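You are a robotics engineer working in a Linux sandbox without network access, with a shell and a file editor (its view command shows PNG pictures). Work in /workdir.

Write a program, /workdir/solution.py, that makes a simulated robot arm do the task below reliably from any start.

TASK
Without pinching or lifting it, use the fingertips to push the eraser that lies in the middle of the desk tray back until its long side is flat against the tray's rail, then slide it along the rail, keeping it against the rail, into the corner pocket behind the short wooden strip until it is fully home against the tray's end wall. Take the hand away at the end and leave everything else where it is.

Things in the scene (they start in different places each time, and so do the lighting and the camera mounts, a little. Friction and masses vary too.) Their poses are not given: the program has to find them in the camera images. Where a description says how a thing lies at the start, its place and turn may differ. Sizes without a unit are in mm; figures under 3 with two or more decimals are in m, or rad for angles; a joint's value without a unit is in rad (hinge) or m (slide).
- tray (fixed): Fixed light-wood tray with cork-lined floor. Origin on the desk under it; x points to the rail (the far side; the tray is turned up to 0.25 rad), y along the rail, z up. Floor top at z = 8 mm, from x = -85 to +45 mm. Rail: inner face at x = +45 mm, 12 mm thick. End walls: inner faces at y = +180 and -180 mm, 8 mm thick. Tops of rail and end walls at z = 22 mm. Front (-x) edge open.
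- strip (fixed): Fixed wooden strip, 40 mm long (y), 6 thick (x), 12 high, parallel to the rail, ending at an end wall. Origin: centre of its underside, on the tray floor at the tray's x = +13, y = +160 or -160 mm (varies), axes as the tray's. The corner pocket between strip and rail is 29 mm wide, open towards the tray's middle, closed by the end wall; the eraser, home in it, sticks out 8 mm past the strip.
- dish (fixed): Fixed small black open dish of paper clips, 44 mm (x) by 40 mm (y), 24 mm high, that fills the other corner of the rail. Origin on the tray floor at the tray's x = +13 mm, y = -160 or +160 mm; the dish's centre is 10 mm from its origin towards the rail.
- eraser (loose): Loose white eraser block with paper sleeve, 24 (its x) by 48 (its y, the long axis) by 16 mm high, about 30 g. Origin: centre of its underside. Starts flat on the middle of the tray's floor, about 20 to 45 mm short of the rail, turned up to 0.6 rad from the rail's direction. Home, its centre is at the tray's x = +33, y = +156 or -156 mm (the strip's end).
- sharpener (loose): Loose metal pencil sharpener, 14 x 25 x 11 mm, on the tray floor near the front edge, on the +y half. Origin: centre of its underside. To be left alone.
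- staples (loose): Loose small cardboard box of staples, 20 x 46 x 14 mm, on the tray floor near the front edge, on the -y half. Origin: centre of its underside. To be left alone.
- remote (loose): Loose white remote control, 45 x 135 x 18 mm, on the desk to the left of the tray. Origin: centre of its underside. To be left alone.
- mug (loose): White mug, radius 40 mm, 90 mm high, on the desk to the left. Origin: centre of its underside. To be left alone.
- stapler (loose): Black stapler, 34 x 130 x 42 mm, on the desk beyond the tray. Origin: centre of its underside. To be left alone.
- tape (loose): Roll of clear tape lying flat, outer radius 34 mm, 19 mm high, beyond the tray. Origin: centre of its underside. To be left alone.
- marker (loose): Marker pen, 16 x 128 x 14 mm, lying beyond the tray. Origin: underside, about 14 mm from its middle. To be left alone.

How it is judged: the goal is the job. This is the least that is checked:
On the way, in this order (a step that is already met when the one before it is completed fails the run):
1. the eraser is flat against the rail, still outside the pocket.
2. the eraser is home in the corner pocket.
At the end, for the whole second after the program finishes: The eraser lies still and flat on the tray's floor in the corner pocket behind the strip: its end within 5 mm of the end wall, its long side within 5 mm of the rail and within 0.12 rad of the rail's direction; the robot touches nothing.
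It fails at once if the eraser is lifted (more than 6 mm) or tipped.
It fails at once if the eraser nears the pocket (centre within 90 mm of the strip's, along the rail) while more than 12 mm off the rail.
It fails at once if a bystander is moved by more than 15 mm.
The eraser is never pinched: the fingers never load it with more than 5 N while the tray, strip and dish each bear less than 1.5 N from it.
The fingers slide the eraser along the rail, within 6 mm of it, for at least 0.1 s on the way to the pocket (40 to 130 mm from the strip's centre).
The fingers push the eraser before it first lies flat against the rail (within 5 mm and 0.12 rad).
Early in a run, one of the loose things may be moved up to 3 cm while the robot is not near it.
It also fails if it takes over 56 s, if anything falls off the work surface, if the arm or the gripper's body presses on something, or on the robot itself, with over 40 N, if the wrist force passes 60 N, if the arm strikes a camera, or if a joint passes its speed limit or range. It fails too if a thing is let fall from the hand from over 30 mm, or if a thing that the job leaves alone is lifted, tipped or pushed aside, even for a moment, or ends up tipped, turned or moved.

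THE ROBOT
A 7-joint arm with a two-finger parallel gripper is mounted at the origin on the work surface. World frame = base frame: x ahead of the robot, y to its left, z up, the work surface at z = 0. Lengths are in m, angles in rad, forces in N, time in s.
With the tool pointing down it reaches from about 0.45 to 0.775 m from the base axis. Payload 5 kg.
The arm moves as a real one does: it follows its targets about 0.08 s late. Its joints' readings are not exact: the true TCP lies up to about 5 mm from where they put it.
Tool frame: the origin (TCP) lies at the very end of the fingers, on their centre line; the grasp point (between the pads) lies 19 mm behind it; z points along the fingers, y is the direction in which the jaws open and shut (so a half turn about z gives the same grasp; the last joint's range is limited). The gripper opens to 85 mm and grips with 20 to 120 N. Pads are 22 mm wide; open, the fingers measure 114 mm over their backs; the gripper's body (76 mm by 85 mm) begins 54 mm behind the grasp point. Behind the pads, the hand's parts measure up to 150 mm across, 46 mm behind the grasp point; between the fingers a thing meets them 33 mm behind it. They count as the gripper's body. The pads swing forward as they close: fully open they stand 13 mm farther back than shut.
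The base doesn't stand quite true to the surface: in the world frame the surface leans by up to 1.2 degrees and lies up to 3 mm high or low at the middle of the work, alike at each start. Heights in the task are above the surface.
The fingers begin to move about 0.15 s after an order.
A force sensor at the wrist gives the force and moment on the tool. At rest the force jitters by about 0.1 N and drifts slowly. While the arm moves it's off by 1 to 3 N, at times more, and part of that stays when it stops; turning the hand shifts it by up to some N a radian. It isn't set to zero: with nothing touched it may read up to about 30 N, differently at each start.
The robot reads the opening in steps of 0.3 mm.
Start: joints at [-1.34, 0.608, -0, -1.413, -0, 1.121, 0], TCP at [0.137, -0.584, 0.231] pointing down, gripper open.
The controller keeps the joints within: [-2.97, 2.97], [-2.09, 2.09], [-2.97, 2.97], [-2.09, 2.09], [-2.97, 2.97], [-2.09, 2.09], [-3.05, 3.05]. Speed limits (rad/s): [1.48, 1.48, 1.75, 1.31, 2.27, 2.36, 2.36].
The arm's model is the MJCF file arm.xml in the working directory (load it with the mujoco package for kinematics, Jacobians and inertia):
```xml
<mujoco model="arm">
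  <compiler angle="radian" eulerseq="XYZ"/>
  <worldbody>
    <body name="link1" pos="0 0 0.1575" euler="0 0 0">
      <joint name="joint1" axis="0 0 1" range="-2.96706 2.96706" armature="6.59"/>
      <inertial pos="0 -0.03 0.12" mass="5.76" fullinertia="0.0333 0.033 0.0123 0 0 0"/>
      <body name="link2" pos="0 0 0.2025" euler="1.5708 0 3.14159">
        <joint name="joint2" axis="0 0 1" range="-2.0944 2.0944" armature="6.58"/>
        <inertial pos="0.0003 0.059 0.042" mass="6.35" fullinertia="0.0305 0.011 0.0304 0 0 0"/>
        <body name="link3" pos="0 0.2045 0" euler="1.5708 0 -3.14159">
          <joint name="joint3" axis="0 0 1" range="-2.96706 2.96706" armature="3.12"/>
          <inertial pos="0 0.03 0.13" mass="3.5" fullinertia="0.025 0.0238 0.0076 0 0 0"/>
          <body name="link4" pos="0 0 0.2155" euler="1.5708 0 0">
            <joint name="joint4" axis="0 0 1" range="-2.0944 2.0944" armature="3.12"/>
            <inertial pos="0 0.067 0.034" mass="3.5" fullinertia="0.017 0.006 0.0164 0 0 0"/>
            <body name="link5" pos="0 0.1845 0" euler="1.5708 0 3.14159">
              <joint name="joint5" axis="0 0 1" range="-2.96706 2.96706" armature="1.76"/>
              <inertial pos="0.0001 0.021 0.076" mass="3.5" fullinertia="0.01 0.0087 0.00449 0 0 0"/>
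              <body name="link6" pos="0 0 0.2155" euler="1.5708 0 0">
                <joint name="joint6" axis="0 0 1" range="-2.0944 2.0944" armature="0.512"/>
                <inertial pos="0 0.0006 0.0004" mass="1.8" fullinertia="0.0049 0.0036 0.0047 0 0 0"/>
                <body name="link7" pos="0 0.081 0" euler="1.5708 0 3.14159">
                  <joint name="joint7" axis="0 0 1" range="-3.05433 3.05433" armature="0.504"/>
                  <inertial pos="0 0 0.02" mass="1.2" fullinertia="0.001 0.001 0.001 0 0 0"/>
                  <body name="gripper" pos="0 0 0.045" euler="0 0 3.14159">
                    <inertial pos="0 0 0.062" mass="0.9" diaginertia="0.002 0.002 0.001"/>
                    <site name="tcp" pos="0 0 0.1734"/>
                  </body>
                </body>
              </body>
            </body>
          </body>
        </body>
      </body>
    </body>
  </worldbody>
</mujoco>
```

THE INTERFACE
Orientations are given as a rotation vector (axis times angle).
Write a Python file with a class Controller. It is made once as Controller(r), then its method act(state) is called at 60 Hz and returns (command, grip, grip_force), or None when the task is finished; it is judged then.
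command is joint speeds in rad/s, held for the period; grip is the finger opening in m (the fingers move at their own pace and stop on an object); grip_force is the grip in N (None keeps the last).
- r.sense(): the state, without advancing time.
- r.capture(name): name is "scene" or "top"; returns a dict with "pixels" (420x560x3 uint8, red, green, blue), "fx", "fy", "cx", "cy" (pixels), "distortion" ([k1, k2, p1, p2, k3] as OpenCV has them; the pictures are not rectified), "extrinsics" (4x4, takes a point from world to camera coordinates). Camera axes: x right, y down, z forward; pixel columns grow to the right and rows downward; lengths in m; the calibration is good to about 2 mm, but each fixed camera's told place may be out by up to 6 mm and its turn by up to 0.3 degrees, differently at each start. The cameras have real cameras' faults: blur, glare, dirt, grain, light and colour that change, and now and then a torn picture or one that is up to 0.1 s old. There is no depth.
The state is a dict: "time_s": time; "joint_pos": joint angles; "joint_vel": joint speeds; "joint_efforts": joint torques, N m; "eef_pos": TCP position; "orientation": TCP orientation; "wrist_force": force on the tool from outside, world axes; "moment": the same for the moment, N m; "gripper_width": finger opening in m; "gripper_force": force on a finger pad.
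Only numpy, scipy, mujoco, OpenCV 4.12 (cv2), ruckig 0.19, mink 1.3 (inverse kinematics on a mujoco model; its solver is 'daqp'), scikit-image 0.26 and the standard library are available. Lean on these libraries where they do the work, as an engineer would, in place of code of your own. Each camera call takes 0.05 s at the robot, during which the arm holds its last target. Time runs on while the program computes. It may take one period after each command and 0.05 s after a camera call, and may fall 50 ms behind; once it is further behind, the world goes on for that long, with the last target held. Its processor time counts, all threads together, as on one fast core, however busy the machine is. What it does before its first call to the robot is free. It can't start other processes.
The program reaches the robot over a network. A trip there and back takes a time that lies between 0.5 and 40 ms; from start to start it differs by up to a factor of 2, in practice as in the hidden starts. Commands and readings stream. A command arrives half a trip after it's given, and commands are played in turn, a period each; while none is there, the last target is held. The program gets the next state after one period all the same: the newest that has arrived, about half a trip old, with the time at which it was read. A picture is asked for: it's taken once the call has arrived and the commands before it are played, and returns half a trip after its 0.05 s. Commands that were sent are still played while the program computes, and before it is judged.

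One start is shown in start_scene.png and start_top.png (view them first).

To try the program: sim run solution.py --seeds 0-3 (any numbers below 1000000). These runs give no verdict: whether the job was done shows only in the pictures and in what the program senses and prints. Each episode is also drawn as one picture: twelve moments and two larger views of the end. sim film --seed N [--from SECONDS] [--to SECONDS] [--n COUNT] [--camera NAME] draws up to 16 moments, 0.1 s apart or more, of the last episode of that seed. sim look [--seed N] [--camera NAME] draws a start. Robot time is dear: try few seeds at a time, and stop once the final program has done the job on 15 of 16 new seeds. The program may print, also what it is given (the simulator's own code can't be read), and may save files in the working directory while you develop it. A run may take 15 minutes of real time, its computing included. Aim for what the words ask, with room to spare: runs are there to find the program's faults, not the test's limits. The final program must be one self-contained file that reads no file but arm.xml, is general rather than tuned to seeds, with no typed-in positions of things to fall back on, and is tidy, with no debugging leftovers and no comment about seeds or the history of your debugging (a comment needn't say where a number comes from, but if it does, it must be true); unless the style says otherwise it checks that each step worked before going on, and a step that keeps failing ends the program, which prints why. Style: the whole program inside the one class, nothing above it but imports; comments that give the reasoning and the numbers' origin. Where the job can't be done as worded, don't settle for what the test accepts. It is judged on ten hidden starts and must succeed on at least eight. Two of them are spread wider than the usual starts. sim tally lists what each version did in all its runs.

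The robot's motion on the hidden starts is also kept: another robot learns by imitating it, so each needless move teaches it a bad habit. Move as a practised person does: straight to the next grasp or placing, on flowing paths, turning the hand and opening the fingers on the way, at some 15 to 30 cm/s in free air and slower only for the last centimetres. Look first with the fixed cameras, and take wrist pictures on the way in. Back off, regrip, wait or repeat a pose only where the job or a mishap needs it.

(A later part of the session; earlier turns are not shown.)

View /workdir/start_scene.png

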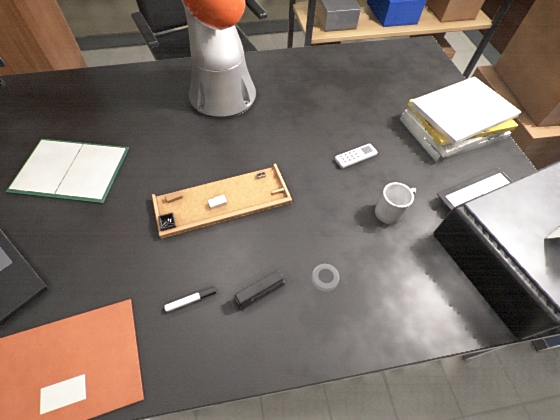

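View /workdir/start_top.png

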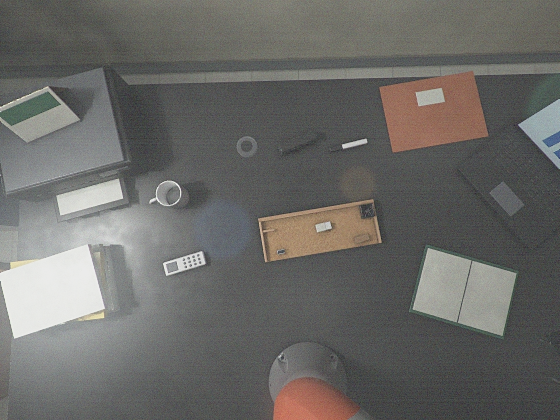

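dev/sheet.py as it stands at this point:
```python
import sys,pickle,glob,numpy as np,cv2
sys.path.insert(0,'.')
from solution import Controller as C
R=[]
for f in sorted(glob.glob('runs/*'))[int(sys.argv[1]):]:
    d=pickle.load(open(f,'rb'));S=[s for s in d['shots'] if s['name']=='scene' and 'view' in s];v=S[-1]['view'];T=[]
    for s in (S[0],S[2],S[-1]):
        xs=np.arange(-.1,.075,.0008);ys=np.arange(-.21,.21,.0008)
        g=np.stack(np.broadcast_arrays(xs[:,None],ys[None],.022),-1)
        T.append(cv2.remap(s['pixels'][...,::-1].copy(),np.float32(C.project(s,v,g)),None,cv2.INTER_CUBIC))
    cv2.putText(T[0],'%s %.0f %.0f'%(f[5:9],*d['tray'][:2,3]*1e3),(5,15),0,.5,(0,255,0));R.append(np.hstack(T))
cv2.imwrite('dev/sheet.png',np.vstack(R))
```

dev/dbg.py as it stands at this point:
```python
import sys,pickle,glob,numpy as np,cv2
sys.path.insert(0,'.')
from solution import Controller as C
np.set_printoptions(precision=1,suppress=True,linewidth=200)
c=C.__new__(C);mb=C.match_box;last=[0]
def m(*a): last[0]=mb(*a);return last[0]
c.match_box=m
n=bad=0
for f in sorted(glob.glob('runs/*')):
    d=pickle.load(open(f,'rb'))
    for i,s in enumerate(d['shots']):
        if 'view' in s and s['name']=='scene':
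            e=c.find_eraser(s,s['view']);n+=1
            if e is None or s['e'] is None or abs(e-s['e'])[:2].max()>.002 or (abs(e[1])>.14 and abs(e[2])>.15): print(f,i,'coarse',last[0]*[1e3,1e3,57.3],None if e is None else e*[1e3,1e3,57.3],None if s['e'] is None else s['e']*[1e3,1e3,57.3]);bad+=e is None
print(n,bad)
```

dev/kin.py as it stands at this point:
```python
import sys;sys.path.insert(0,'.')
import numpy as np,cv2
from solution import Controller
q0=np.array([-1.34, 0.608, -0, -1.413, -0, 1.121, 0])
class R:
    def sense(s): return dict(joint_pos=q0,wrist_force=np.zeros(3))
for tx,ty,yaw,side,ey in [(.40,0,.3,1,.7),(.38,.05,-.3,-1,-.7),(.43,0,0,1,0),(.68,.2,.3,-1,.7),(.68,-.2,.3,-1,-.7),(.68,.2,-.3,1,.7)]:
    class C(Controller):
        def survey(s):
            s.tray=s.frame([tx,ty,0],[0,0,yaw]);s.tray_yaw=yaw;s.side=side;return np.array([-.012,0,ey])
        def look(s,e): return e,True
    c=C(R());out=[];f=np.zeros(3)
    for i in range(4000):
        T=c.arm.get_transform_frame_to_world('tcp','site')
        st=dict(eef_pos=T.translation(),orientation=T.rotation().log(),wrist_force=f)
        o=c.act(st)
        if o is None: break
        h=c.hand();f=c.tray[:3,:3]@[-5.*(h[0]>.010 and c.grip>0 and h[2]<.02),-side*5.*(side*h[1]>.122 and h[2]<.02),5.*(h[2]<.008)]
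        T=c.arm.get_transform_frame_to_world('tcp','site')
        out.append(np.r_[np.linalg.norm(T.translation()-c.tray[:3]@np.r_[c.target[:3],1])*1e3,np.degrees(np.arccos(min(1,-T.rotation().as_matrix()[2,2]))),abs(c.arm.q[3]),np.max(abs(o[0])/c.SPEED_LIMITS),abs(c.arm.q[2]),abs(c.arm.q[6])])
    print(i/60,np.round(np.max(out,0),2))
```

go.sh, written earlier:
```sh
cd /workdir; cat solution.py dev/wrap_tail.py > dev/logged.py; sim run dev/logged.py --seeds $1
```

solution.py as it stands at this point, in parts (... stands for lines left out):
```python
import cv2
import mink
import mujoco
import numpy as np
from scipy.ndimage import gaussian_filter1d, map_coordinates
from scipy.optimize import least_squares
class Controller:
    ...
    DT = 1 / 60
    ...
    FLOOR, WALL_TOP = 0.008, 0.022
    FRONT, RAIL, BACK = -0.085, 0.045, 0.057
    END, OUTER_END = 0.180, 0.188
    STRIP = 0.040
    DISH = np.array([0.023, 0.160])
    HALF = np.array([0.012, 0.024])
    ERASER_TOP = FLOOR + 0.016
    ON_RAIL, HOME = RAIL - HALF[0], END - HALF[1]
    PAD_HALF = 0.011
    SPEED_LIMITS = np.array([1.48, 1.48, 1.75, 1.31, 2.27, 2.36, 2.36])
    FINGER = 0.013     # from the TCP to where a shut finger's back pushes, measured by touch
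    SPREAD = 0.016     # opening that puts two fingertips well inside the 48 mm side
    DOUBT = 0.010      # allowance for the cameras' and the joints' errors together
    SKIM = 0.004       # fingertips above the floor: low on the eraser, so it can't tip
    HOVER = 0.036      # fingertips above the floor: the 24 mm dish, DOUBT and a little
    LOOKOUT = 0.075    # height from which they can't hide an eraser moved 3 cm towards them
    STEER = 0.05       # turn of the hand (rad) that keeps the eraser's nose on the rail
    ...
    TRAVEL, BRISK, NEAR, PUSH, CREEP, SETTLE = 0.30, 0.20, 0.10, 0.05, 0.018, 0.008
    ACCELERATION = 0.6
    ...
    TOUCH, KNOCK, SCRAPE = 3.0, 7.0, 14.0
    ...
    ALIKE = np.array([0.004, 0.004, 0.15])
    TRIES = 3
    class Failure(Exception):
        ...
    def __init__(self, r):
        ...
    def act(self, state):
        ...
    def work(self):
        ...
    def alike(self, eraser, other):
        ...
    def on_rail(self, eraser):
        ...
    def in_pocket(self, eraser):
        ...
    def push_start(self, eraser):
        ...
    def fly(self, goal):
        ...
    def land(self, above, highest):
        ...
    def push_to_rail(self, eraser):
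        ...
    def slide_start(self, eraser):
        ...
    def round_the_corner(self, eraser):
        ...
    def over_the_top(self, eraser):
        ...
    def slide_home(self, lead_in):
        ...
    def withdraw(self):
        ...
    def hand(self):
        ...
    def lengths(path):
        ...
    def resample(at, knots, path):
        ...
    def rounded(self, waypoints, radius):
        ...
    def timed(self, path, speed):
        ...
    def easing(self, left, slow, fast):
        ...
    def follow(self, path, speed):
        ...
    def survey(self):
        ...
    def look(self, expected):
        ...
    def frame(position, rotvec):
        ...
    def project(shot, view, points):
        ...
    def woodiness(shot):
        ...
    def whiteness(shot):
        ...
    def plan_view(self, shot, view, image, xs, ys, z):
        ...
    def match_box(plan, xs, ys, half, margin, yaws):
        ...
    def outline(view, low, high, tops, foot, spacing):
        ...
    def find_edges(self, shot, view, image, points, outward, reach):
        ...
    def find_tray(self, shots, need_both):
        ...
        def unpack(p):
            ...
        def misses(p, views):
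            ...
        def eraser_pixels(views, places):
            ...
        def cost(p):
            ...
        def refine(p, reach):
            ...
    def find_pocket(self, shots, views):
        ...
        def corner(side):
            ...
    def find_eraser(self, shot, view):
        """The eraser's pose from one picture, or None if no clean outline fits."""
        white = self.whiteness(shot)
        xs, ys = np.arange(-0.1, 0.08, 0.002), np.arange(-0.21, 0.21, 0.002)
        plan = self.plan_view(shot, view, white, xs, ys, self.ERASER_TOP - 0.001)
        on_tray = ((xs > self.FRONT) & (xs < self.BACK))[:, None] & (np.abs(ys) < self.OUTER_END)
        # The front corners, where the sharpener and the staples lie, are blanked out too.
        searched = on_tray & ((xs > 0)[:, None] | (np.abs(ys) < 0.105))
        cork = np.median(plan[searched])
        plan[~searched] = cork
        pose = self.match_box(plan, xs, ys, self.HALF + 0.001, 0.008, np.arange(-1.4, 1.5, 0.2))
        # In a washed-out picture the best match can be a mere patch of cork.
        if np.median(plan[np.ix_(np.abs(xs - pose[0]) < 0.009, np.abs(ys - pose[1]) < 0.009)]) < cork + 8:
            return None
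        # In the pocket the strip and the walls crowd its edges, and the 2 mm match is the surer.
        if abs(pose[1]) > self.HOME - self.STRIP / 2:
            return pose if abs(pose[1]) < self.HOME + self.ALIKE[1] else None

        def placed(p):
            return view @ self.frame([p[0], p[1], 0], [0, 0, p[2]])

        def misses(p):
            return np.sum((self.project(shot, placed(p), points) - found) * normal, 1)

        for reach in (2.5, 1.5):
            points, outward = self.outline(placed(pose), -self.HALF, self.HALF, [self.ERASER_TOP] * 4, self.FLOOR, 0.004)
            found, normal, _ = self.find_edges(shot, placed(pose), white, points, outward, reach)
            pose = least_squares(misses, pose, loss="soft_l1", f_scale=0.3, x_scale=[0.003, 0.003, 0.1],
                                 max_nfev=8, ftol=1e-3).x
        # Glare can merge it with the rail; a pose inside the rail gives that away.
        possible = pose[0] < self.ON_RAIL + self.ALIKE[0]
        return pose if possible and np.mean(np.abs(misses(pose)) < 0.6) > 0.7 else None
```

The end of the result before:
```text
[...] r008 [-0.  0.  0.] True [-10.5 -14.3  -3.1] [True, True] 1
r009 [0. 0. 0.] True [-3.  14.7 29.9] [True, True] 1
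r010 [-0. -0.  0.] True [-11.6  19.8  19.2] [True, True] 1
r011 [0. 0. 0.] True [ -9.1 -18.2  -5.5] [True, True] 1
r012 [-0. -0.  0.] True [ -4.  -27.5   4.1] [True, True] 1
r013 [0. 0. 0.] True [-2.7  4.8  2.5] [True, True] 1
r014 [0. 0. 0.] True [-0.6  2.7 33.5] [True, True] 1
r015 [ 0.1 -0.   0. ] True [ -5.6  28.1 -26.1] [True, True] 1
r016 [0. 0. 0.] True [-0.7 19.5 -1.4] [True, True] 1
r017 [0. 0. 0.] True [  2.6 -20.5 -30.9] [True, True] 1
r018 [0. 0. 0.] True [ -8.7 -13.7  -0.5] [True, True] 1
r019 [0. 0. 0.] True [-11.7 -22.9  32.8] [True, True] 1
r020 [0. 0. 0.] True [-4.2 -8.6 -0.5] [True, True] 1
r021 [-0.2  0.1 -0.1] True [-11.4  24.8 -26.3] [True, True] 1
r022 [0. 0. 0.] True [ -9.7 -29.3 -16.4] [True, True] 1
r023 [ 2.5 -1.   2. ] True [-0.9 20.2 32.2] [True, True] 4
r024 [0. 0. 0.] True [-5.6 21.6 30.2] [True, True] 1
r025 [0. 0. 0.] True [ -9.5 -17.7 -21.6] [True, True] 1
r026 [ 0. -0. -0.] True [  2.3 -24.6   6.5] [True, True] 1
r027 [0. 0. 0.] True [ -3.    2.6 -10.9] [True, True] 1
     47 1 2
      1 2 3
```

```bash
cd /workdir; md5sum solution.py; bash dev/go.sh 300-305 | grep -v -e drawn -e '0.00 eraser'; python3 dev/sheet.py 28
```

View /workdir/dev/sheet.png

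```text
1a6ee7c20b291431c035a49d31bcbef9  solution.py
seed 300: ran (13.65 s)
  peaks (forces smoothed over 0.04 s; joint_speed as a share of its limit): {'wrist_N': 19.71, 'joint_speed': 0.41}
  printed:
    3.52 eraser [ 2.1 26.3 -2.2]
    5.54 touch [-33.3  29.   10.7  -5. ]
    7.21 touch [11.8 24.9 14.7  0. ]
    7.21 eraser [33.8 24.9  2.9]
    11.07 touch [  31.6 -116.7   14.7    2.9]
    12.28 eraser [  32. -156.   -0.]
    The eraser is home.
    tray [459.5  33.9   0.8] -0.12 side -1
seed 301: ran (13.46 s, 0.07 s of it while the program computed)
  peaks (forces smoothed over 0.04 s; joint_speed as a share of its limit): {'wrist_N': 14.53, 'joint_speed': 0.36}
  printed:
    3.64 eraser [  3.5  10.5 -19.5]
    5.48 touch [-28.7  24.   12.1 -23.5]
    7.25 touch [11.8  5.7 16.1  0. ]
    7.25 eraser [33.7  6.   1.7]
    10.88 touch [  31.6 -115.8   16.1    2.9]
    12.10 eraser [  32. -156.   -0.]
    The eraser is home.
    tray [566.   28.8   1.6] 0.22 side -1
seed 302: ran (12.7 s)
  peaks (forces smoothed over 0.04 s; joint_speed as a share of its limit): {'wrist_N': 13.17, 'joint_speed': 0.38}
  printed:
    3.29 eraser [ -7.1 -22.1 -10.7]
    4.88 touch [-41.7 -14.5  14.2 -11.9]
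    6.71 touch [ 11.2 -24.3  18.2   0. ]
    6.71 eraser [ 33.3 -24.7   3. ]
    10.12 touch [  30.9 -117.7   18.2    2.9]
    11.33 eraser [  32. -156.   -0.]
    The eraser is home.
    tray [520.4  -0.1  -0.9] 0.03 side -1
seed 303: ran (12.71 s)
  peaks (forces smoothed over 0.04 s; joint_speed as a share of its limit): {'wrist_N': 10.0, 'joint_speed': 0.39}
  printed:
    2.76 eraser [1.6 3.5 6.4]
    4.57 touch [-33.    1.7  12.3   2.5]
    6.13 touch [10.3  3.8 15.8  0. ]
    6.13 eraser [32.6  3.   2.9]
    10.02 touch [ 30.1 121.9  15.8  -2.9]
    11.23 eraser [ 32.  156.   11.5]
    11.23 eraser [ 32.  154.   22.9]
    11.23 eraser [ 34. 156.  -0.]
    The eraser is home.
    tray [ 413.4 -130.1    2.6] -0.12 side 1
seed 304: ran (14.42 s, 0.07 s of it while the program computed)
  peaks (forces smoothed over 0.04 s; joint_speed as a share of its limit): {'wrist_N': 11.34, 'joint_speed': 0.38}
  printed:
    3.76 eraser [ -7.8 -26.3  -5.7]
    5.72 touch [-41.8 -21.4  11.1  -8. ]
    7.60 touch [ 12.3 -28.1  15.1   0. ]
    7.60 eraser [ 32.6 -27.2   1.6]
    11.84 touch [ 32.1 123.3  15.1  -2.9]
    13.06 eraser [ 34. 158.  -0.]
    The eraser is home.
    tray [531.  117.7   0.5] 0.06 side 1
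seed 305: ran (13.38 s)
  peaks (forces smoothed over 0.04 s; joint_speed as a share of its limit): {'wrist_N': 12.13, 'joint_speed': 0.38}
  printed:
    3.33 eraser [ -8.5 -28.8 -22.5]
    5.24 touch [-39.8 -14.7  11.3 -24.2]
    7.22 touch [ 12.3 -34.2  15.3  -0. ]
    7.22 eraser [ 33.7 -32.7   0.2]
    10.82 touch [  32.1 -122.1   15.3    2.9]
    12.03 eraser [  34. -154.   -0.]
    The eraser is home.
    tray [522.9  10.1   2.2] 0.02 side -1
6 run
```

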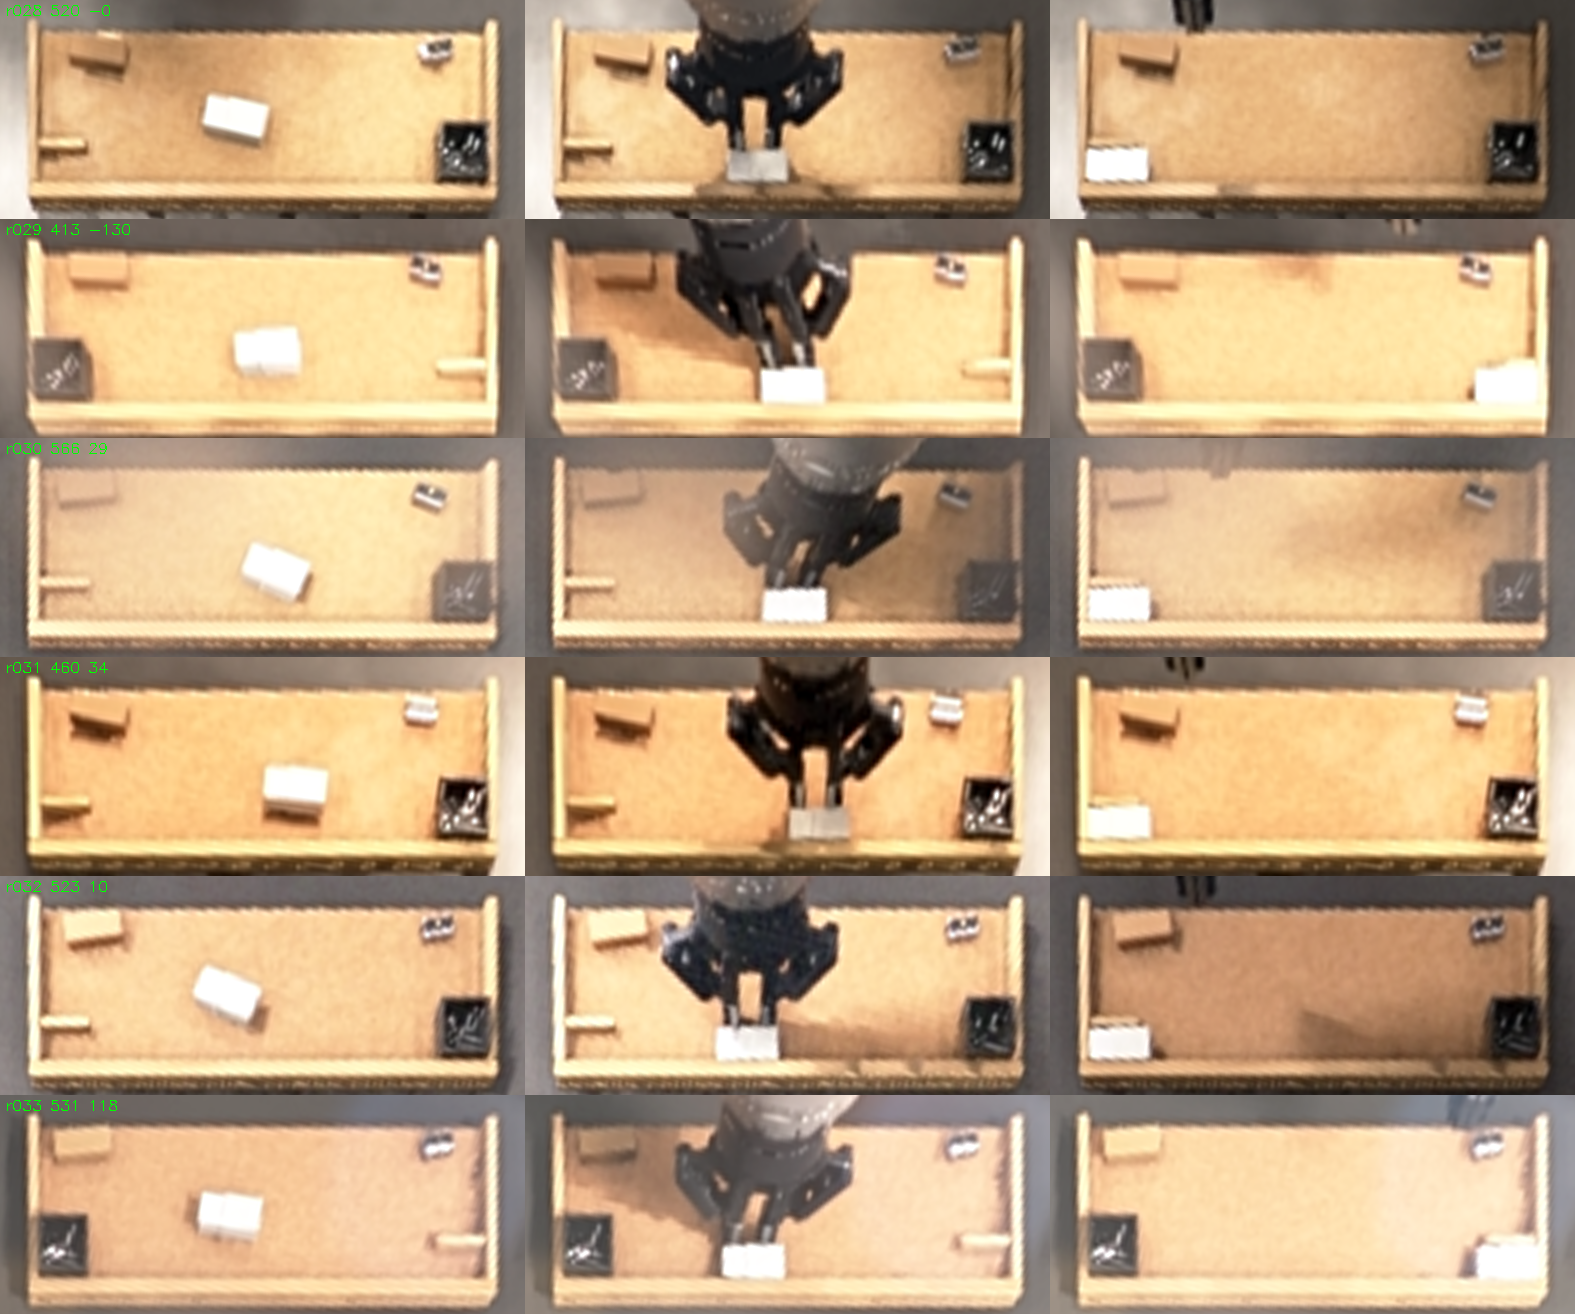

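```bash
cd /workdir; python3 - <<'E'
s=open('solution.py').read()
a='''        # In the pocket the strip and the walls crowd its edges, and the 2 mm match is the surer.
        if abs(pose[1]) > self.HOME - self.STRIP / 2:
            return pose if'''
assert a in s
s=s.replace(a,'''        # In the pocket the strip and the walls crowd its edges, so the 2 mm match is the
        # surer; they also hold it square better than a picture can measure.
        if abs(pose[1]) > self.HOME - self.STRIP / 2:
            return np.r_[pose[:2], 0] if''')
open('solution.py','w').write(s)
E
python3 dev/dbg.py | grep -E 'r02[89]|r03'; md5sum solution.py; bash dev/go.sh 306-311 | grep -v -e drawn -e '0.00 eraser'; bash dev/go.sh 203 | grep -v drawn; python3 dev/sheet.py 34; sim run solution.py --seeds 312-315
```

View /workdir/dev/sheet.png

```text
20fad1e6718696f4c1578332e6e8afee  solution.py
seed 306: ran (12.53 s)
  peaks (forces smoothed over 0.04 s; joint_speed as a share of its limit): {'wrist_N': 10.45, 'joint_speed': 0.34}
  printed:
    3.09 eraser [ -5.3 -22.9 -21.8]
    4.54 touch [-37.1  -8.9  15.3 -24.2]
    6.54 touch [ 13.4 -28.4  19.2   0. ]
    6.54 eraser [ 33.7 -27.1   1.8]
    9.95 touch [  33.2 -117.7   19.3    2.9]
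    11.17 eraser [  34. -154.    0.]
    The eraser is home.
    tray [ 599.3 -109.6    1.7] 0.18 side -1
seed 307: ran (13.56 s)
  peaks (forces smoothed over 0.04 s; joint_speed as a share of its limit): {'wrist_N': 13.36, 'joint_speed': 0.39}
  printed:
    3.41 eraser [ -5.1 -23.4  32.9]
    5.23 touch [-35.6 -41.1  12.2  30.3]
    7.30 touch [ 13.6 -17.1  16.2   0. ]
    7.30 eraser [ 33.1 -18.9   1.5]
    10.98 touch [  33.4 -121.7   16.2    2.9]
    12.20 eraser [  32. -154.    0.]
    The eraser is home.
    tray [493.5  70.9   0.4] 0.2 side -1
seed 308: ran (13.26 s)
  peaks (forces smoothed over 0.04 s; joint_speed as a share of its limit): {'wrist_N': 11.07, 'joint_speed': 0.35}
  printed:
    3.36 eraser [ 1.8 -2.6 24.7]
    4.87 touch [-30.9 -15.4  14.7  22.1]
    6.75 touch [13.7  2.2 18.7  0. ]
    6.75 eraser [32.7 -0.1  2.1]
    10.68 touch [ 33.5 121.9  18.7  -2.9]
    11.89 eraser [ 34. 156.   0.]
    The eraser is home.
    tray [573.9 -12.4  -0.1] -0.0 side 1
seed 309: ran (12.23 s)
  peaks (forces smoothed over 0.04 s; joint_speed as a share of its limit): {'wrist_N': 10.58, 'joint_speed': 0.39}
  printed:
    2.92 eraser [1.7 7.4 3.6]
    4.62 touch [-33.1   6.4  13.1   1.2]
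    5.97 touch [ 6.4  7.4 17.1 -0. ]
    5.97 eraser [33.2  7.7  2.7]
    9.67 touch [  26.2 -116.9   17.1    2.9]
    10.88 eraser [  32. -156.    0.]
    The eraser is home.
    tray [ 458.3 -101.7    1.5] 0.06 side -1
seed 310: ran (12.88 s)
  peaks (forces smoothed over 0.04 s; joint_speed as a share of its limit): {'wrist_N': 10.91, 'joint_speed': 0.34}
  printed:
    3.34 eraser [ -3.6 -10.9  -6.5]
    5.01 touch [-37.   -4.7  13.5 -10.1]
    6.91 touch [ 14.2 -13.1  17.5  -0. ]
    6.91 eraser [ 33.7 -13.    1.9]
    10.30 touch [  34.  -115.1   17.5    2.9]
    11.52 eraser [  32. -156.    0.]
    The eraser is home.
    tray [619.5 -45.2   2.4] 0.09 side -1
seed 311: ran (13.48 s)
  peaks (forces smoothed over 0.04 s; joint_speed as a share of its limit): {'wrist_N': 10.53, 'joint_speed': 0.34}
  printed:
    3.38 eraser [ -7.3 -22.5  14.1]
    5.22 touch [-41.6 -30.3  12.1  12.2]
    6.91 touch [  8.4 -20.2  16.    0. ]
    6.91 eraser [ 33.8 -20.2   0.3]
    10.90 touch [ 28.2 120.   16.1  -2.9]
    12.12 eraser [ 34. 154.   0.]
    The eraser is home.
    tray [617.1  -6.8   3.6] 0.1 side 1
6 run
seed 203: ran (14.8 s)
  peaks (forces smoothed over 0.04 s; joint_speed as a share of its limit): {'wrist_N': 7.72, 'joint_speed': 0.39}
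  printed:
    0.00 eraser [-0.9 21.  32. ]
    0.00 eraser None
    0.00 eraser [-0.8 20.9 32.1]
    0.00 eraser None
    0.00 eraser [-0.8 21.  32.1]
    0.00 eraser None
    0.00 eraser [-0.8 20.9 32.1]
    0.00 eraser [-2.7 17.4 34. ]
    0.00 eraser [-0.9 20.2 32.2]
    3.42 eraser None
    3.42 eraser None
    3.42 eraser [-8.1 31.4 34.3]
    3.42 eraser None
    No two sightings of the eraser agree; going by where it was last seen or felt.
    6.94 touch [-30.5   1.5  15.   32.2]
    8.82 touch [11.4 27.  19.   0. ]
    8.82 eraser [34.2 26.3  3.7]
    12.23 touch [ 31.2 117.9  19.   -2.9]
    13.45 eraser [ 34. 156.   0.]
    The eraser is home.
    tray [ 588.9 -130.9    1.9] -0.13 side 1
1 run
seed 312: ran (14.4 s, 0.06 s of it while the program computed)
  peaks (forces smoothed over 0.04 s; joint_speed as a share of its limit): {'wrist_N': 11.99, 'joint_speed': 0.34}
  printed:
    The eraser is home.
seed 313: ran (13.37 s)
  peaks (forces smoothed over 0.04 s; joint_speed as a share of its limit): {'wrist_N': 13.0, 'joint_speed': 0.36}
  printed:
    The eraser is home.
seed 314: ran (13.76 s, 0.06 s of it while the program computed)
  peaks (forces smoothed over 0.04 s; joint_speed as a share of its limit): {'wrist_N': 11.54, 'joint_speed': 0.34}
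  printed:
    The eraser is home.
seed 315: ran (13.71 s)
  peaks (forces smoothed over 0.04 s; joint_speed as a share of its limit): {'wrist_N': 16.89, 'joint_speed': 0.4}
  printed:
    The eraser is home.
seed 312 drawn, picture: /workdir/pics/film_58_312.png
seed 313 drawn, picture: /workdir/pics/film_58_313.png
seed 314 drawn, picture: /workdir/pics/film_58_314.png
seed 315 drawn, picture: /workdir/pics/film_58_315.png
4 run
```

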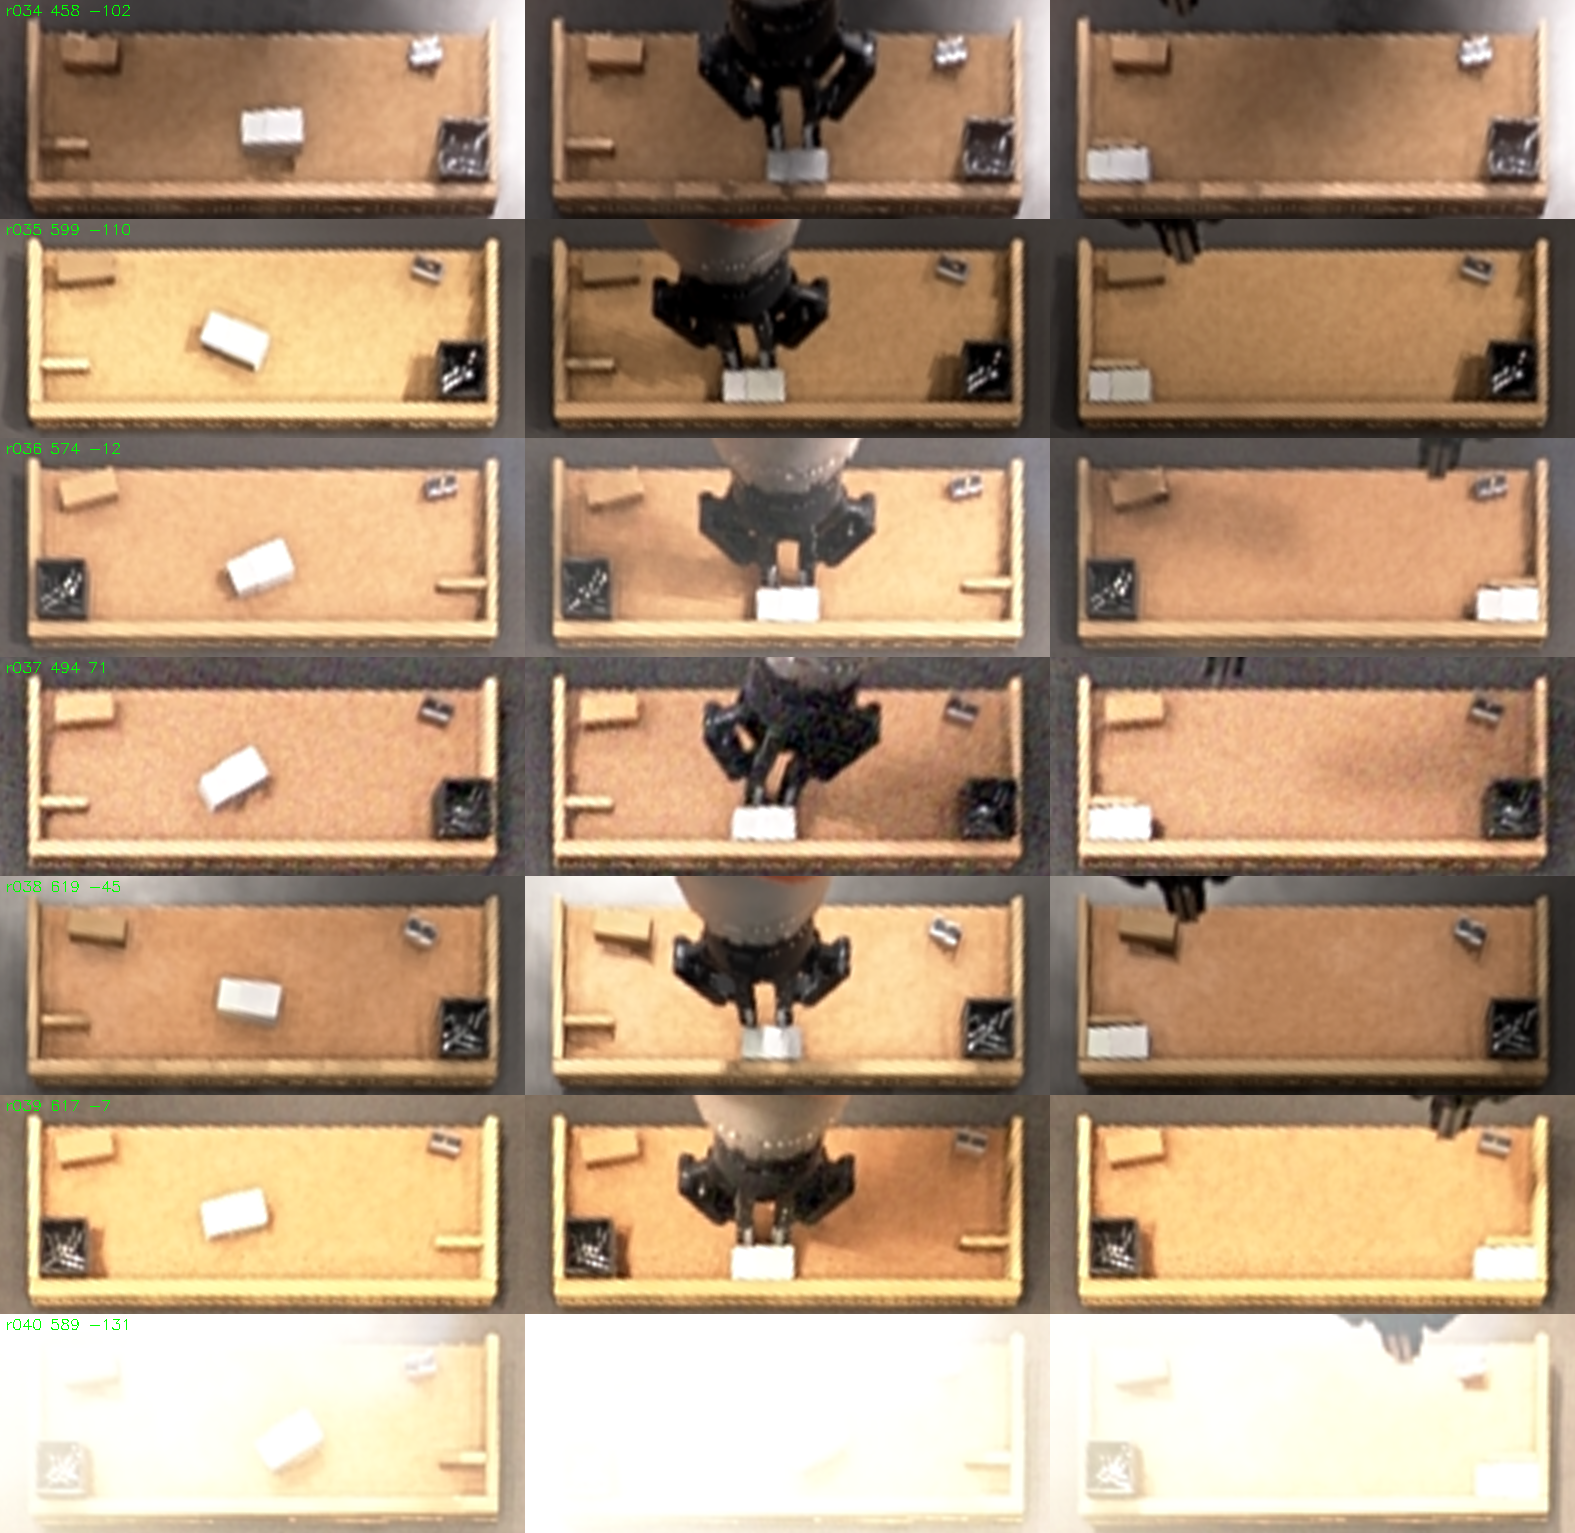

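View /workdir/pics/film_58_315.png

```bash
cd /workdir; sed -n '/- vision/,$p' solution.py; md5sum solution.py; sim tally | tail -30
```

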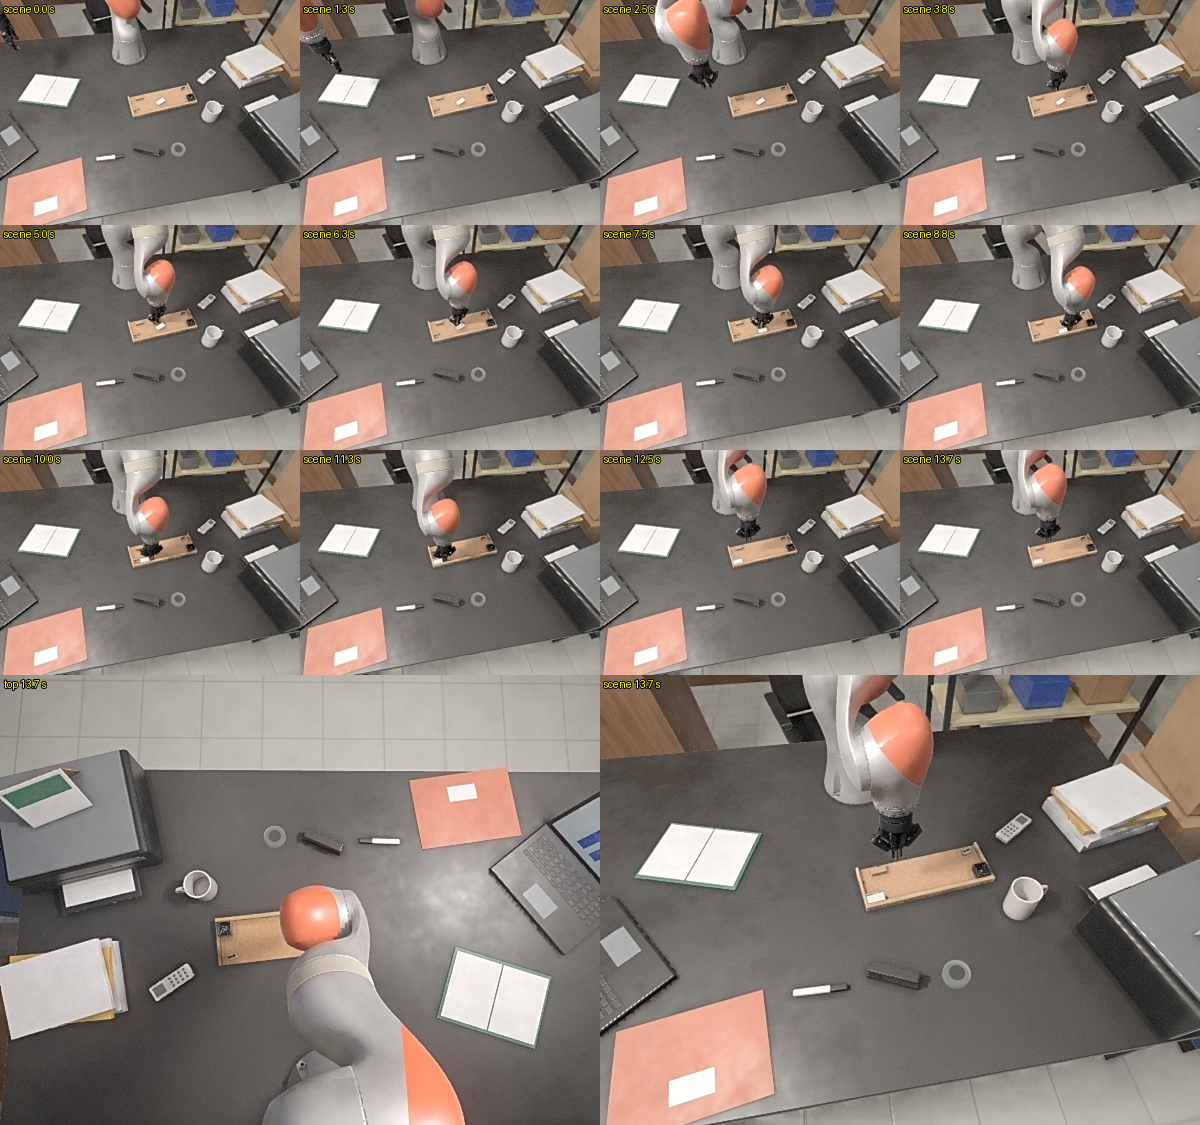

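```text
    # ---------------------------------------------------------------- vision

    def survey(self):
        """Find the tray, the pocket's side and the eraser before the arm hides anything."""
        for attempt in range(3 * self.TRIES):
            shots = [self.r.capture(name) for name in ("top", "scene")]
            fit = self.find_tray(shots, need_both=attempt < self.TRIES)
            if fit is not None:
                self.tray, views, usable, eraser = fit
                self.tray_yaw = np.arctan2(self.tray[1, 0], self.tray[0, 0])
                self.views = dict(zip(("top", "scene"), views))
                self.fitted = dict(zip(("top", "scene"), usable))
                self.side = self.find_pocket(shots, views)
                return eraser
        raise self.Failure("the tray and the eraser were not found in the pictures")

    def look(self, expected):
        """The eraser's pose now, and whether the pictures confirm it.

        A picture may be torn or washed out, so a surprise must be seen twice. The
        scene camera comes first: from beyond the rail it sees past the hand.
        """
        seen = [expected]
        for name in ("scene", "scene", "top", "scene"):
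            eraser = self.find_eraser(self.r.capture(name), self.views[name])
            if eraser is None:
                continue
            # A camera left out of the tray's fit can only tell of gross changes.
            if not self.fitted[name] and np.hypot(*(eraser - expected)[:2]) < 1.5 * self.DOUBT:
                return expected, False
            if any(self.alike(eraser, other) for other in seen):
                return eraser, self.fitted[name]
            seen.append(eraser)
        print("No two sightings of the eraser agree; going by where it was last seen or felt.")
        return expected, False

    @staticmethod
    def frame(position, rotvec):
        T = np.eye(4)
        T[:3, :3] = cv2.Rodrigues(np.array(rotvec, float))[0]
        T[:3, 3] = position
        return T

    @staticmethod
    def project(shot, view, points):
        """Pixels of points, in an array of any shape, that `view` takes to the camera's frame."""
        p = points @ view[:3, :3].T + view[:3, 3]
        x, y = p[..., 0] / p[..., 2], p[..., 1] / p[..., 2]
        k1, k2, p1, p2, k3 = shot["distortion"]
        r2 = x * x + y * y
        k = 1 + r2 * (k1 + r2 * (k2 + r2 * k3))
        u = x * k + 2 * p1 * x * y + p2 * (r2 + 2 * x * x)
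        v = y * k + 2 * p2 * x * y + p1 * (r2 + 2 * y * y)
        return np.stack([shot["fx"] * u + shot["cx"], shot["fy"] * v + shot["cy"]], -1)

    @staticmethod
    def woodiness(shot):
        """Red over blue: the tray stands out from the desk, be that dark or glaring."""
        return cv2.transform(np.float32(shot["pixels"]), np.array([[1, 0, -0.7]]))

    @staticmethod
    def whiteness(shot):
        """Blue over red: the eraser stands out from the cork, the wood and the black fingers."""
        return cv2.transform(np.float32(shot["pixels"]), np.array([[-0.5, 0, 1]]))

    def plan_view(self, shot, view, image, xs, ys, z):
        """The image as it falls on a level grid at height z."""
        grid = np.stack(np.broadcast_arrays(xs[:, None], ys[None, :], z), -1)
        pixels = np.float32(self.project(shot, view, grid))
        return cv2.remap(image, pixels, None, cv2.INTER_LINEAR, borderMode=cv2.BORDER_REPLICATE)

    @staticmethod
    def match_box(plan, xs, ys, half, margin, yaws):
        """Pose of the rectangle that most outshines the margin around it."""
        step = xs[1] - xs[0]
        c, s = np.abs(np.cos(yaws)), np.abs(np.sin(yaws))
        a, b = half + margin
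        nx, ny = int(np.max(a * c + b * s) / step) + 1, int(np.max(a * s + b * c) / step) + 1
        x, y = np.mgrid[-nx:nx + 1, -ny:ny + 1] * step
        matches = []
        for yaw in yaws:
            c, s = np.cos(yaw), np.sin(yaw)
            out = np.maximum(np.abs(c * x + s * y) - half[0], np.abs(c * y - s * x) - half[1])
            inside, ring = out < 0, (out >= 0) & (out < margin)
            kernel = np.float32(inside / inside.sum() - ring / ring.sum())
            _, score, _, (j, i) = cv2.minMaxLoc(cv2.matchTemplate(plan, kernel, cv2.TM_CCORR))
            matches.append((score, xs[i + nx], ys[j + ny], yaw))
        return np.array(max(matches)[1:])

    @staticmethod
    def outline(view, low, high, tops, foot, spacing):
        """Points on a box's upper edges, with their outward directions.

        A side face that shows more than 2 mm wide is left out: lit, it looks like
        the top, and shaded, like the ground, so its edge cannot be trusted.
        """
        eye = np.linalg.inv(view)[:3, 3]
        points, outward = [], []
        for (axis, sign), top in zip(((0, 1), (0, -1), (1, 1), (1, -1)), tops):
            face = (high if sign > 0 else low)[axis]
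            if sign * (eye[axis] - face) / eye[2] * (top - foot) > 0.002:
                continue
            count = int((high - low)[1 - axis] / spacing)
            for t in np.linspace(low[1 - axis] + 1.2 * spacing, high[1 - axis] - 1.2 * spacing, count - 1):
                points.append([face, t, top] if axis == 0 else [t, face, top])
                outward.append(sign * np.eye(3)[axis])
        return np.array(points), np.array(outward)

    def find_edges(self, shot, view, image, points, outward, reach):
        """Where the image falls most steeply within `reach` pixels of each point.

        Returns those pixels, the edges' normals, and the falls in grey levels a pixel.
        """
        uv = self.project(shot, view, points)
        along = self.project(shot, view, points + 1e-3 * np.cross([0, 0, 1], outward)) - uv
        along /= np.linalg.norm(along, axis=1, keepdims=True)
        normal = np.c_[-along[:, 1], along[:, 0]]
        steps = np.arange(-reach - 2, reach + 2.01, 0.25)
        at = (uv[:, None, None] + steps[:, None, None] * normal[:, None, None]
              + np.array([[-1], [0], [1]]) * along[:, None, None])
        profile = map_coordinates(image, [at[..., 1], at[..., 0]], order=1, mode="nearest").mean(2)
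        slope = gaussian_filter1d(profile, 2.5, order=1, axis=1)
        k = 8 + slope[:, 8:-8].argmin(1)
        a, b, c = (slope[np.arange(len(k)), k + d] for d in (-1, 0, 1))
        shift = steps[k] + 0.25 * np.clip(0.5 * (a - c) / np.maximum(a - 2 * b + c, 1e-6), -1, 1)
        return uv + shift[:, None] * normal, normal, -b / 0.25

    def find_tray(self, shots, need_both):
        """The tray's frame in the world and for each camera, the cameras used and the eraser; or None.

        The fit takes in both cameras' mounting errors, so they average out in the
        tray's place and drop out of all that is later measured on the tray.
        Unless `need_both`, a camera too dazzled to show the eraser is left out.
        """
        low, high = np.array([self.FRONT, -self.OUTER_END]), np.array([self.BACK, self.OUTER_END])
        tops = (self.WALL_TOP, self.FLOOR, self.WALL_TOP, self.WALL_TOP)
        # Everywhere ahead of the base that the arm could work on a tray.
        xs, ys = np.arange(0.2, 0.95, 0.005), np.arange(-0.6, 0.6, 0.005)
        wood = [self.woodiness(s) for s in shots]
        plan = sum(self.plan_view(s, s["extrinsics"], w, xs, ys, 0.012) for s, w in zip(shots, wood))
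        x, y, yaw = self.match_box(plan, xs, ys, (high - low) / 2, 0.02, np.arange(-0.48, 0.49, 0.04))
        middle = (self.FRONT + self.BACK) / 2
        # Unknowns: the tray's place, lean and turn; each camera's shift and turn; how far
        # glow moves edges in each picture (pixels); the eraser's place. The spreads (one
        # sigma) are about half the stated tolerances.
        first = np.r_[x - middle * np.cos(yaw), y - middle * np.sin(yaw), 0, 0, 0, yaw, np.zeros(16)]
        spread = np.r_[1, 1, 0.002, 0.012, 0.012, 1, ([0.003] * 3 + [0.0025] * 3) * 2, 0.15, 0.15, 1, 1]

        def unpack(p):
            tray = self.frame(p[:3], [p[3], p[4], 0]) @ self.frame([0, 0, 0], [0, 0, p[5]])
            errors = p[6:18].reshape(2, 6)
            return tray, [self.frame(e[:3], e[3:]) @ s["extrinsics"] @ tray for s, e in zip(shots, errors)]

        def misses(p, views):
            # A fall of under 8 grey levels a pixel is glare or grain, not the tray's edge.
            return [(np.sum((self.project(s, view, points) - found) * normal, 1) + glow)[(fall > 8) & use]
                    for s, view, (points, _), (found, normal, fall), glow, use
                    in zip(shots, views, outlines, edges, p[18:20], usable)]

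        def eraser_pixels(views, places):
            return np.ravel([self.project(s, view, np.r_[place[:2], self.ERASER_TOP])
                             for s, view, place in zip(shots, views, places)])

        def cost(p):
            # arcsinh tames stray edge points without loosening the priors.
            views = unpack(p)[1]
            terms = [0.6 * np.arcsinh(np.concatenate(misses(p, views)) / 0.3), (p - first) / spread]
            if tie is not None:
                terms.append((eraser_pixels(views, [p[20:]] * 2) - tie) / 0.1)
            return np.concatenate(terms)

        def refine(p, reach):
            views = unpack(p)[1]
            outlines[:] = [self.outline(view, low, high, tops, 0, 0.01) for view in views]
            edges[:] = [self.find_edges(s, view, w, *o, reach) for s, view, w, o in zip(shots, views, wood, outlines)]
            return least_squares(cost, p, x_scale=np.minimum(spread, 0.01), max_nfev=8, ftol=1e-3).x

        outlines, edges, usable, tie = [], [], [True, True], None
        p = refine(first, 5)
        views = unpack(p)[1]
        erasers = list(map(self.find_eraser, shots, views))
        usable = [e is not None for e in erasers]
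        # Both cameras must put the eraser in one place: that holds a camera in line
        # when glare has wiped out one of the end walls.
        if all(usable) and np.hypot(*(erasers[0] - erasers[1])[:2]) < 0.015:
            tie = eraser_pixels(views, erasers)
        elif need_both or not any(usable):
            return None
        elif all(usable):
            usable[np.argmin([np.mean(fall) for _, _, fall in edges])] = False
        best = usable.index(True)
        p[20:] = erasers[best][:2]
        p = refine(p, 2)
        tray, views = unpack(p)
        eraser = self.find_eraser(shots[best], views[best])
        # One camera's clear view of the tray gives 60 to 100 edge points.
        if eraser is None or np.sum(np.abs(np.concatenate(misses(p, views))) < 0.7) < 40:
            return None
        return tray, views, usable, eraser

    def find_pocket(self, shots, views):
        """+1 or -1: the pocket is at the end that does not hold the black dish."""
        span = np.linspace(-0.014, 0.014, 8)

        def corner(side):
            return sum(self.plan_view(s, view, self.woodiness(s), self.DISH[0] + span,
                                      side * self.DISH[1] + span, self.WALL_TOP).mean()
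                       for s, view in zip(shots, views))

        return max((1, -1), key=corner)

    def find_eraser(self, shot, view):
        """The eraser's pose from one picture, or None if no clean outline fits."""
        white = self.whiteness(shot)
        xs, ys = np.arange(-0.1, 0.08, 0.002), np.arange(-0.21, 0.21, 0.002)
        plan = self.plan_view(shot, view, white, xs, ys, self.ERASER_TOP - 0.001)
        on_tray = ((xs > self.FRONT) & (xs < self.BACK))[:, None] & (np.abs(ys) < self.OUTER_END)
        # The front corners, where the sharpener and the staples lie, are blanked out too.
        searched = on_tray & ((xs > 0)[:, None] | (np.abs(ys) < 0.105))
        cork = np.median(plan[searched])
        plan[~searched] = cork
        pose = self.match_box(plan, xs, ys, self.HALF + 0.001, 0.008, np.arange(-1.4, 1.5, 0.2))
        # In a washed-out picture the best match can be a mere patch of cork.
        if np.median(plan[np.ix_(np.abs(xs - pose[0]) < 0.009, np.abs(ys - pose[1]) < 0.009)]) < cork + 8:
            return None
        # In the pocket the strip and the walls crowd its edges, so the 2 mm match is the
        # surer; they also hold it square better than a picture can measure.
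        if abs(pose[1]) > self.HOME - self.STRIP / 2:
            return np.r_[pose[:2], 0] if abs(pose[1]) < self.HOME + self.ALIKE[1] else None

        def placed(p):
            return view @ self.frame([p[0], p[1], 0], [0, 0, p[2]])

        def misses(p):
            return np.sum((self.project(shot, placed(p), points) - found) * normal, 1)

        for reach in (2.5, 1.5):
            points, outward = self.outline(placed(pose), -self.HALF, self.HALF, [self.ERASER_TOP] * 4, self.FLOOR, 0.004)
            found, normal, _ = self.find_edges(shot, placed(pose), white, points, outward, reach)
            pose = least_squares(misses, pose, loss="soft_l1", f_scale=0.3, x_scale=[0.003, 0.003, 0.1],
                                 max_nfev=8, ftol=1e-3).x
        # Glare can merge it with the rail; a pose inside the rail gives that away.
        possible = pose[0] < self.ON_RAIL + self.ALIKE[0]
        return pose if possible and np.mean(np.abs(misses(pose)) < 0.6) > 0.7 else None
20fad1e6718696f4c1578332e6e8afee  solution.py
versions 1-1: 2 runs
version 2, dev/grab.py: 10 runs, on seeds 2-11; peak wrist force 0 N, highest fall 0 mm, largest shift of a thing to be left alone 0 mm
version 3, dev/logged.py: 1 runs, on seeds 3; peak wrist force 22 N, highest fall 0 mm, largest shift of a thing to be left alone 0 mm
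version 4, dev/logged.py: 4 runs, on seeds 0-1,7,11; peak wrist force 32 N, highest fall 0 mm, largest shift of a thing to be left alone 0 mm
version 5, dev/mid.py: 4 runs, on seeds 12-15; peak wrist force 14 N, highest fall 0 mm, largest shift of a thing to be left alone 0 mm
version 6, dev/fault.py: 2 runs, on seeds 9-10; peak wrist force 75 N, highest fall 0 mm, largest shift of a thing to be left alone 0 mm
version 7, dev/fault.py: 1 runs, on seeds 9; peak wrist force 11 N, highest fall 0 mm, largest shift of a thing to be left alone 0 mm
version 8, dev/fault.py: 1 runs, on seeds 8; peak wrist force 13 N, highest fall 0 mm, largest shift of a thing to be left alone 0 mm
version 9, dev/logged.py: 8 runs, on seeds 100-107; peak wrist force 16 N, highest fall 0 mm, largest shift of a thing to be left alone 0 mm
version 10, dev/logged.py: 8 runs, on seeds 200-207; peak wrist force 18 N, highest fall 0 mm, largest shift of a thing to be left alone 0 mm
version 11, dev/logged.py: 6 runs, on seeds 300-305; peak wrist force 20 N, highest fall 0 mm, largest shift of a thing to be left alone 0 mm
version 12, dev/logged.py: 7 runs, on seeds 203,306-311; peak wrist force 13 N, highest fall 0 mm, largest shift of a thing to be left alone 0 mm
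version 13, solution.py as it stands: 4 runs, on seeds 312-315; peak wrist force 17 N, highest fall 0 mm, largest shift of a thing to be left alone 0 mm
```

```bash
cd /workdir; sed -i 's/gives 60 to 100 edge points/gives some 50 to 100 edge points/' solution.py; python3 dev/kin.py | grep -c home
```

```text
6
```

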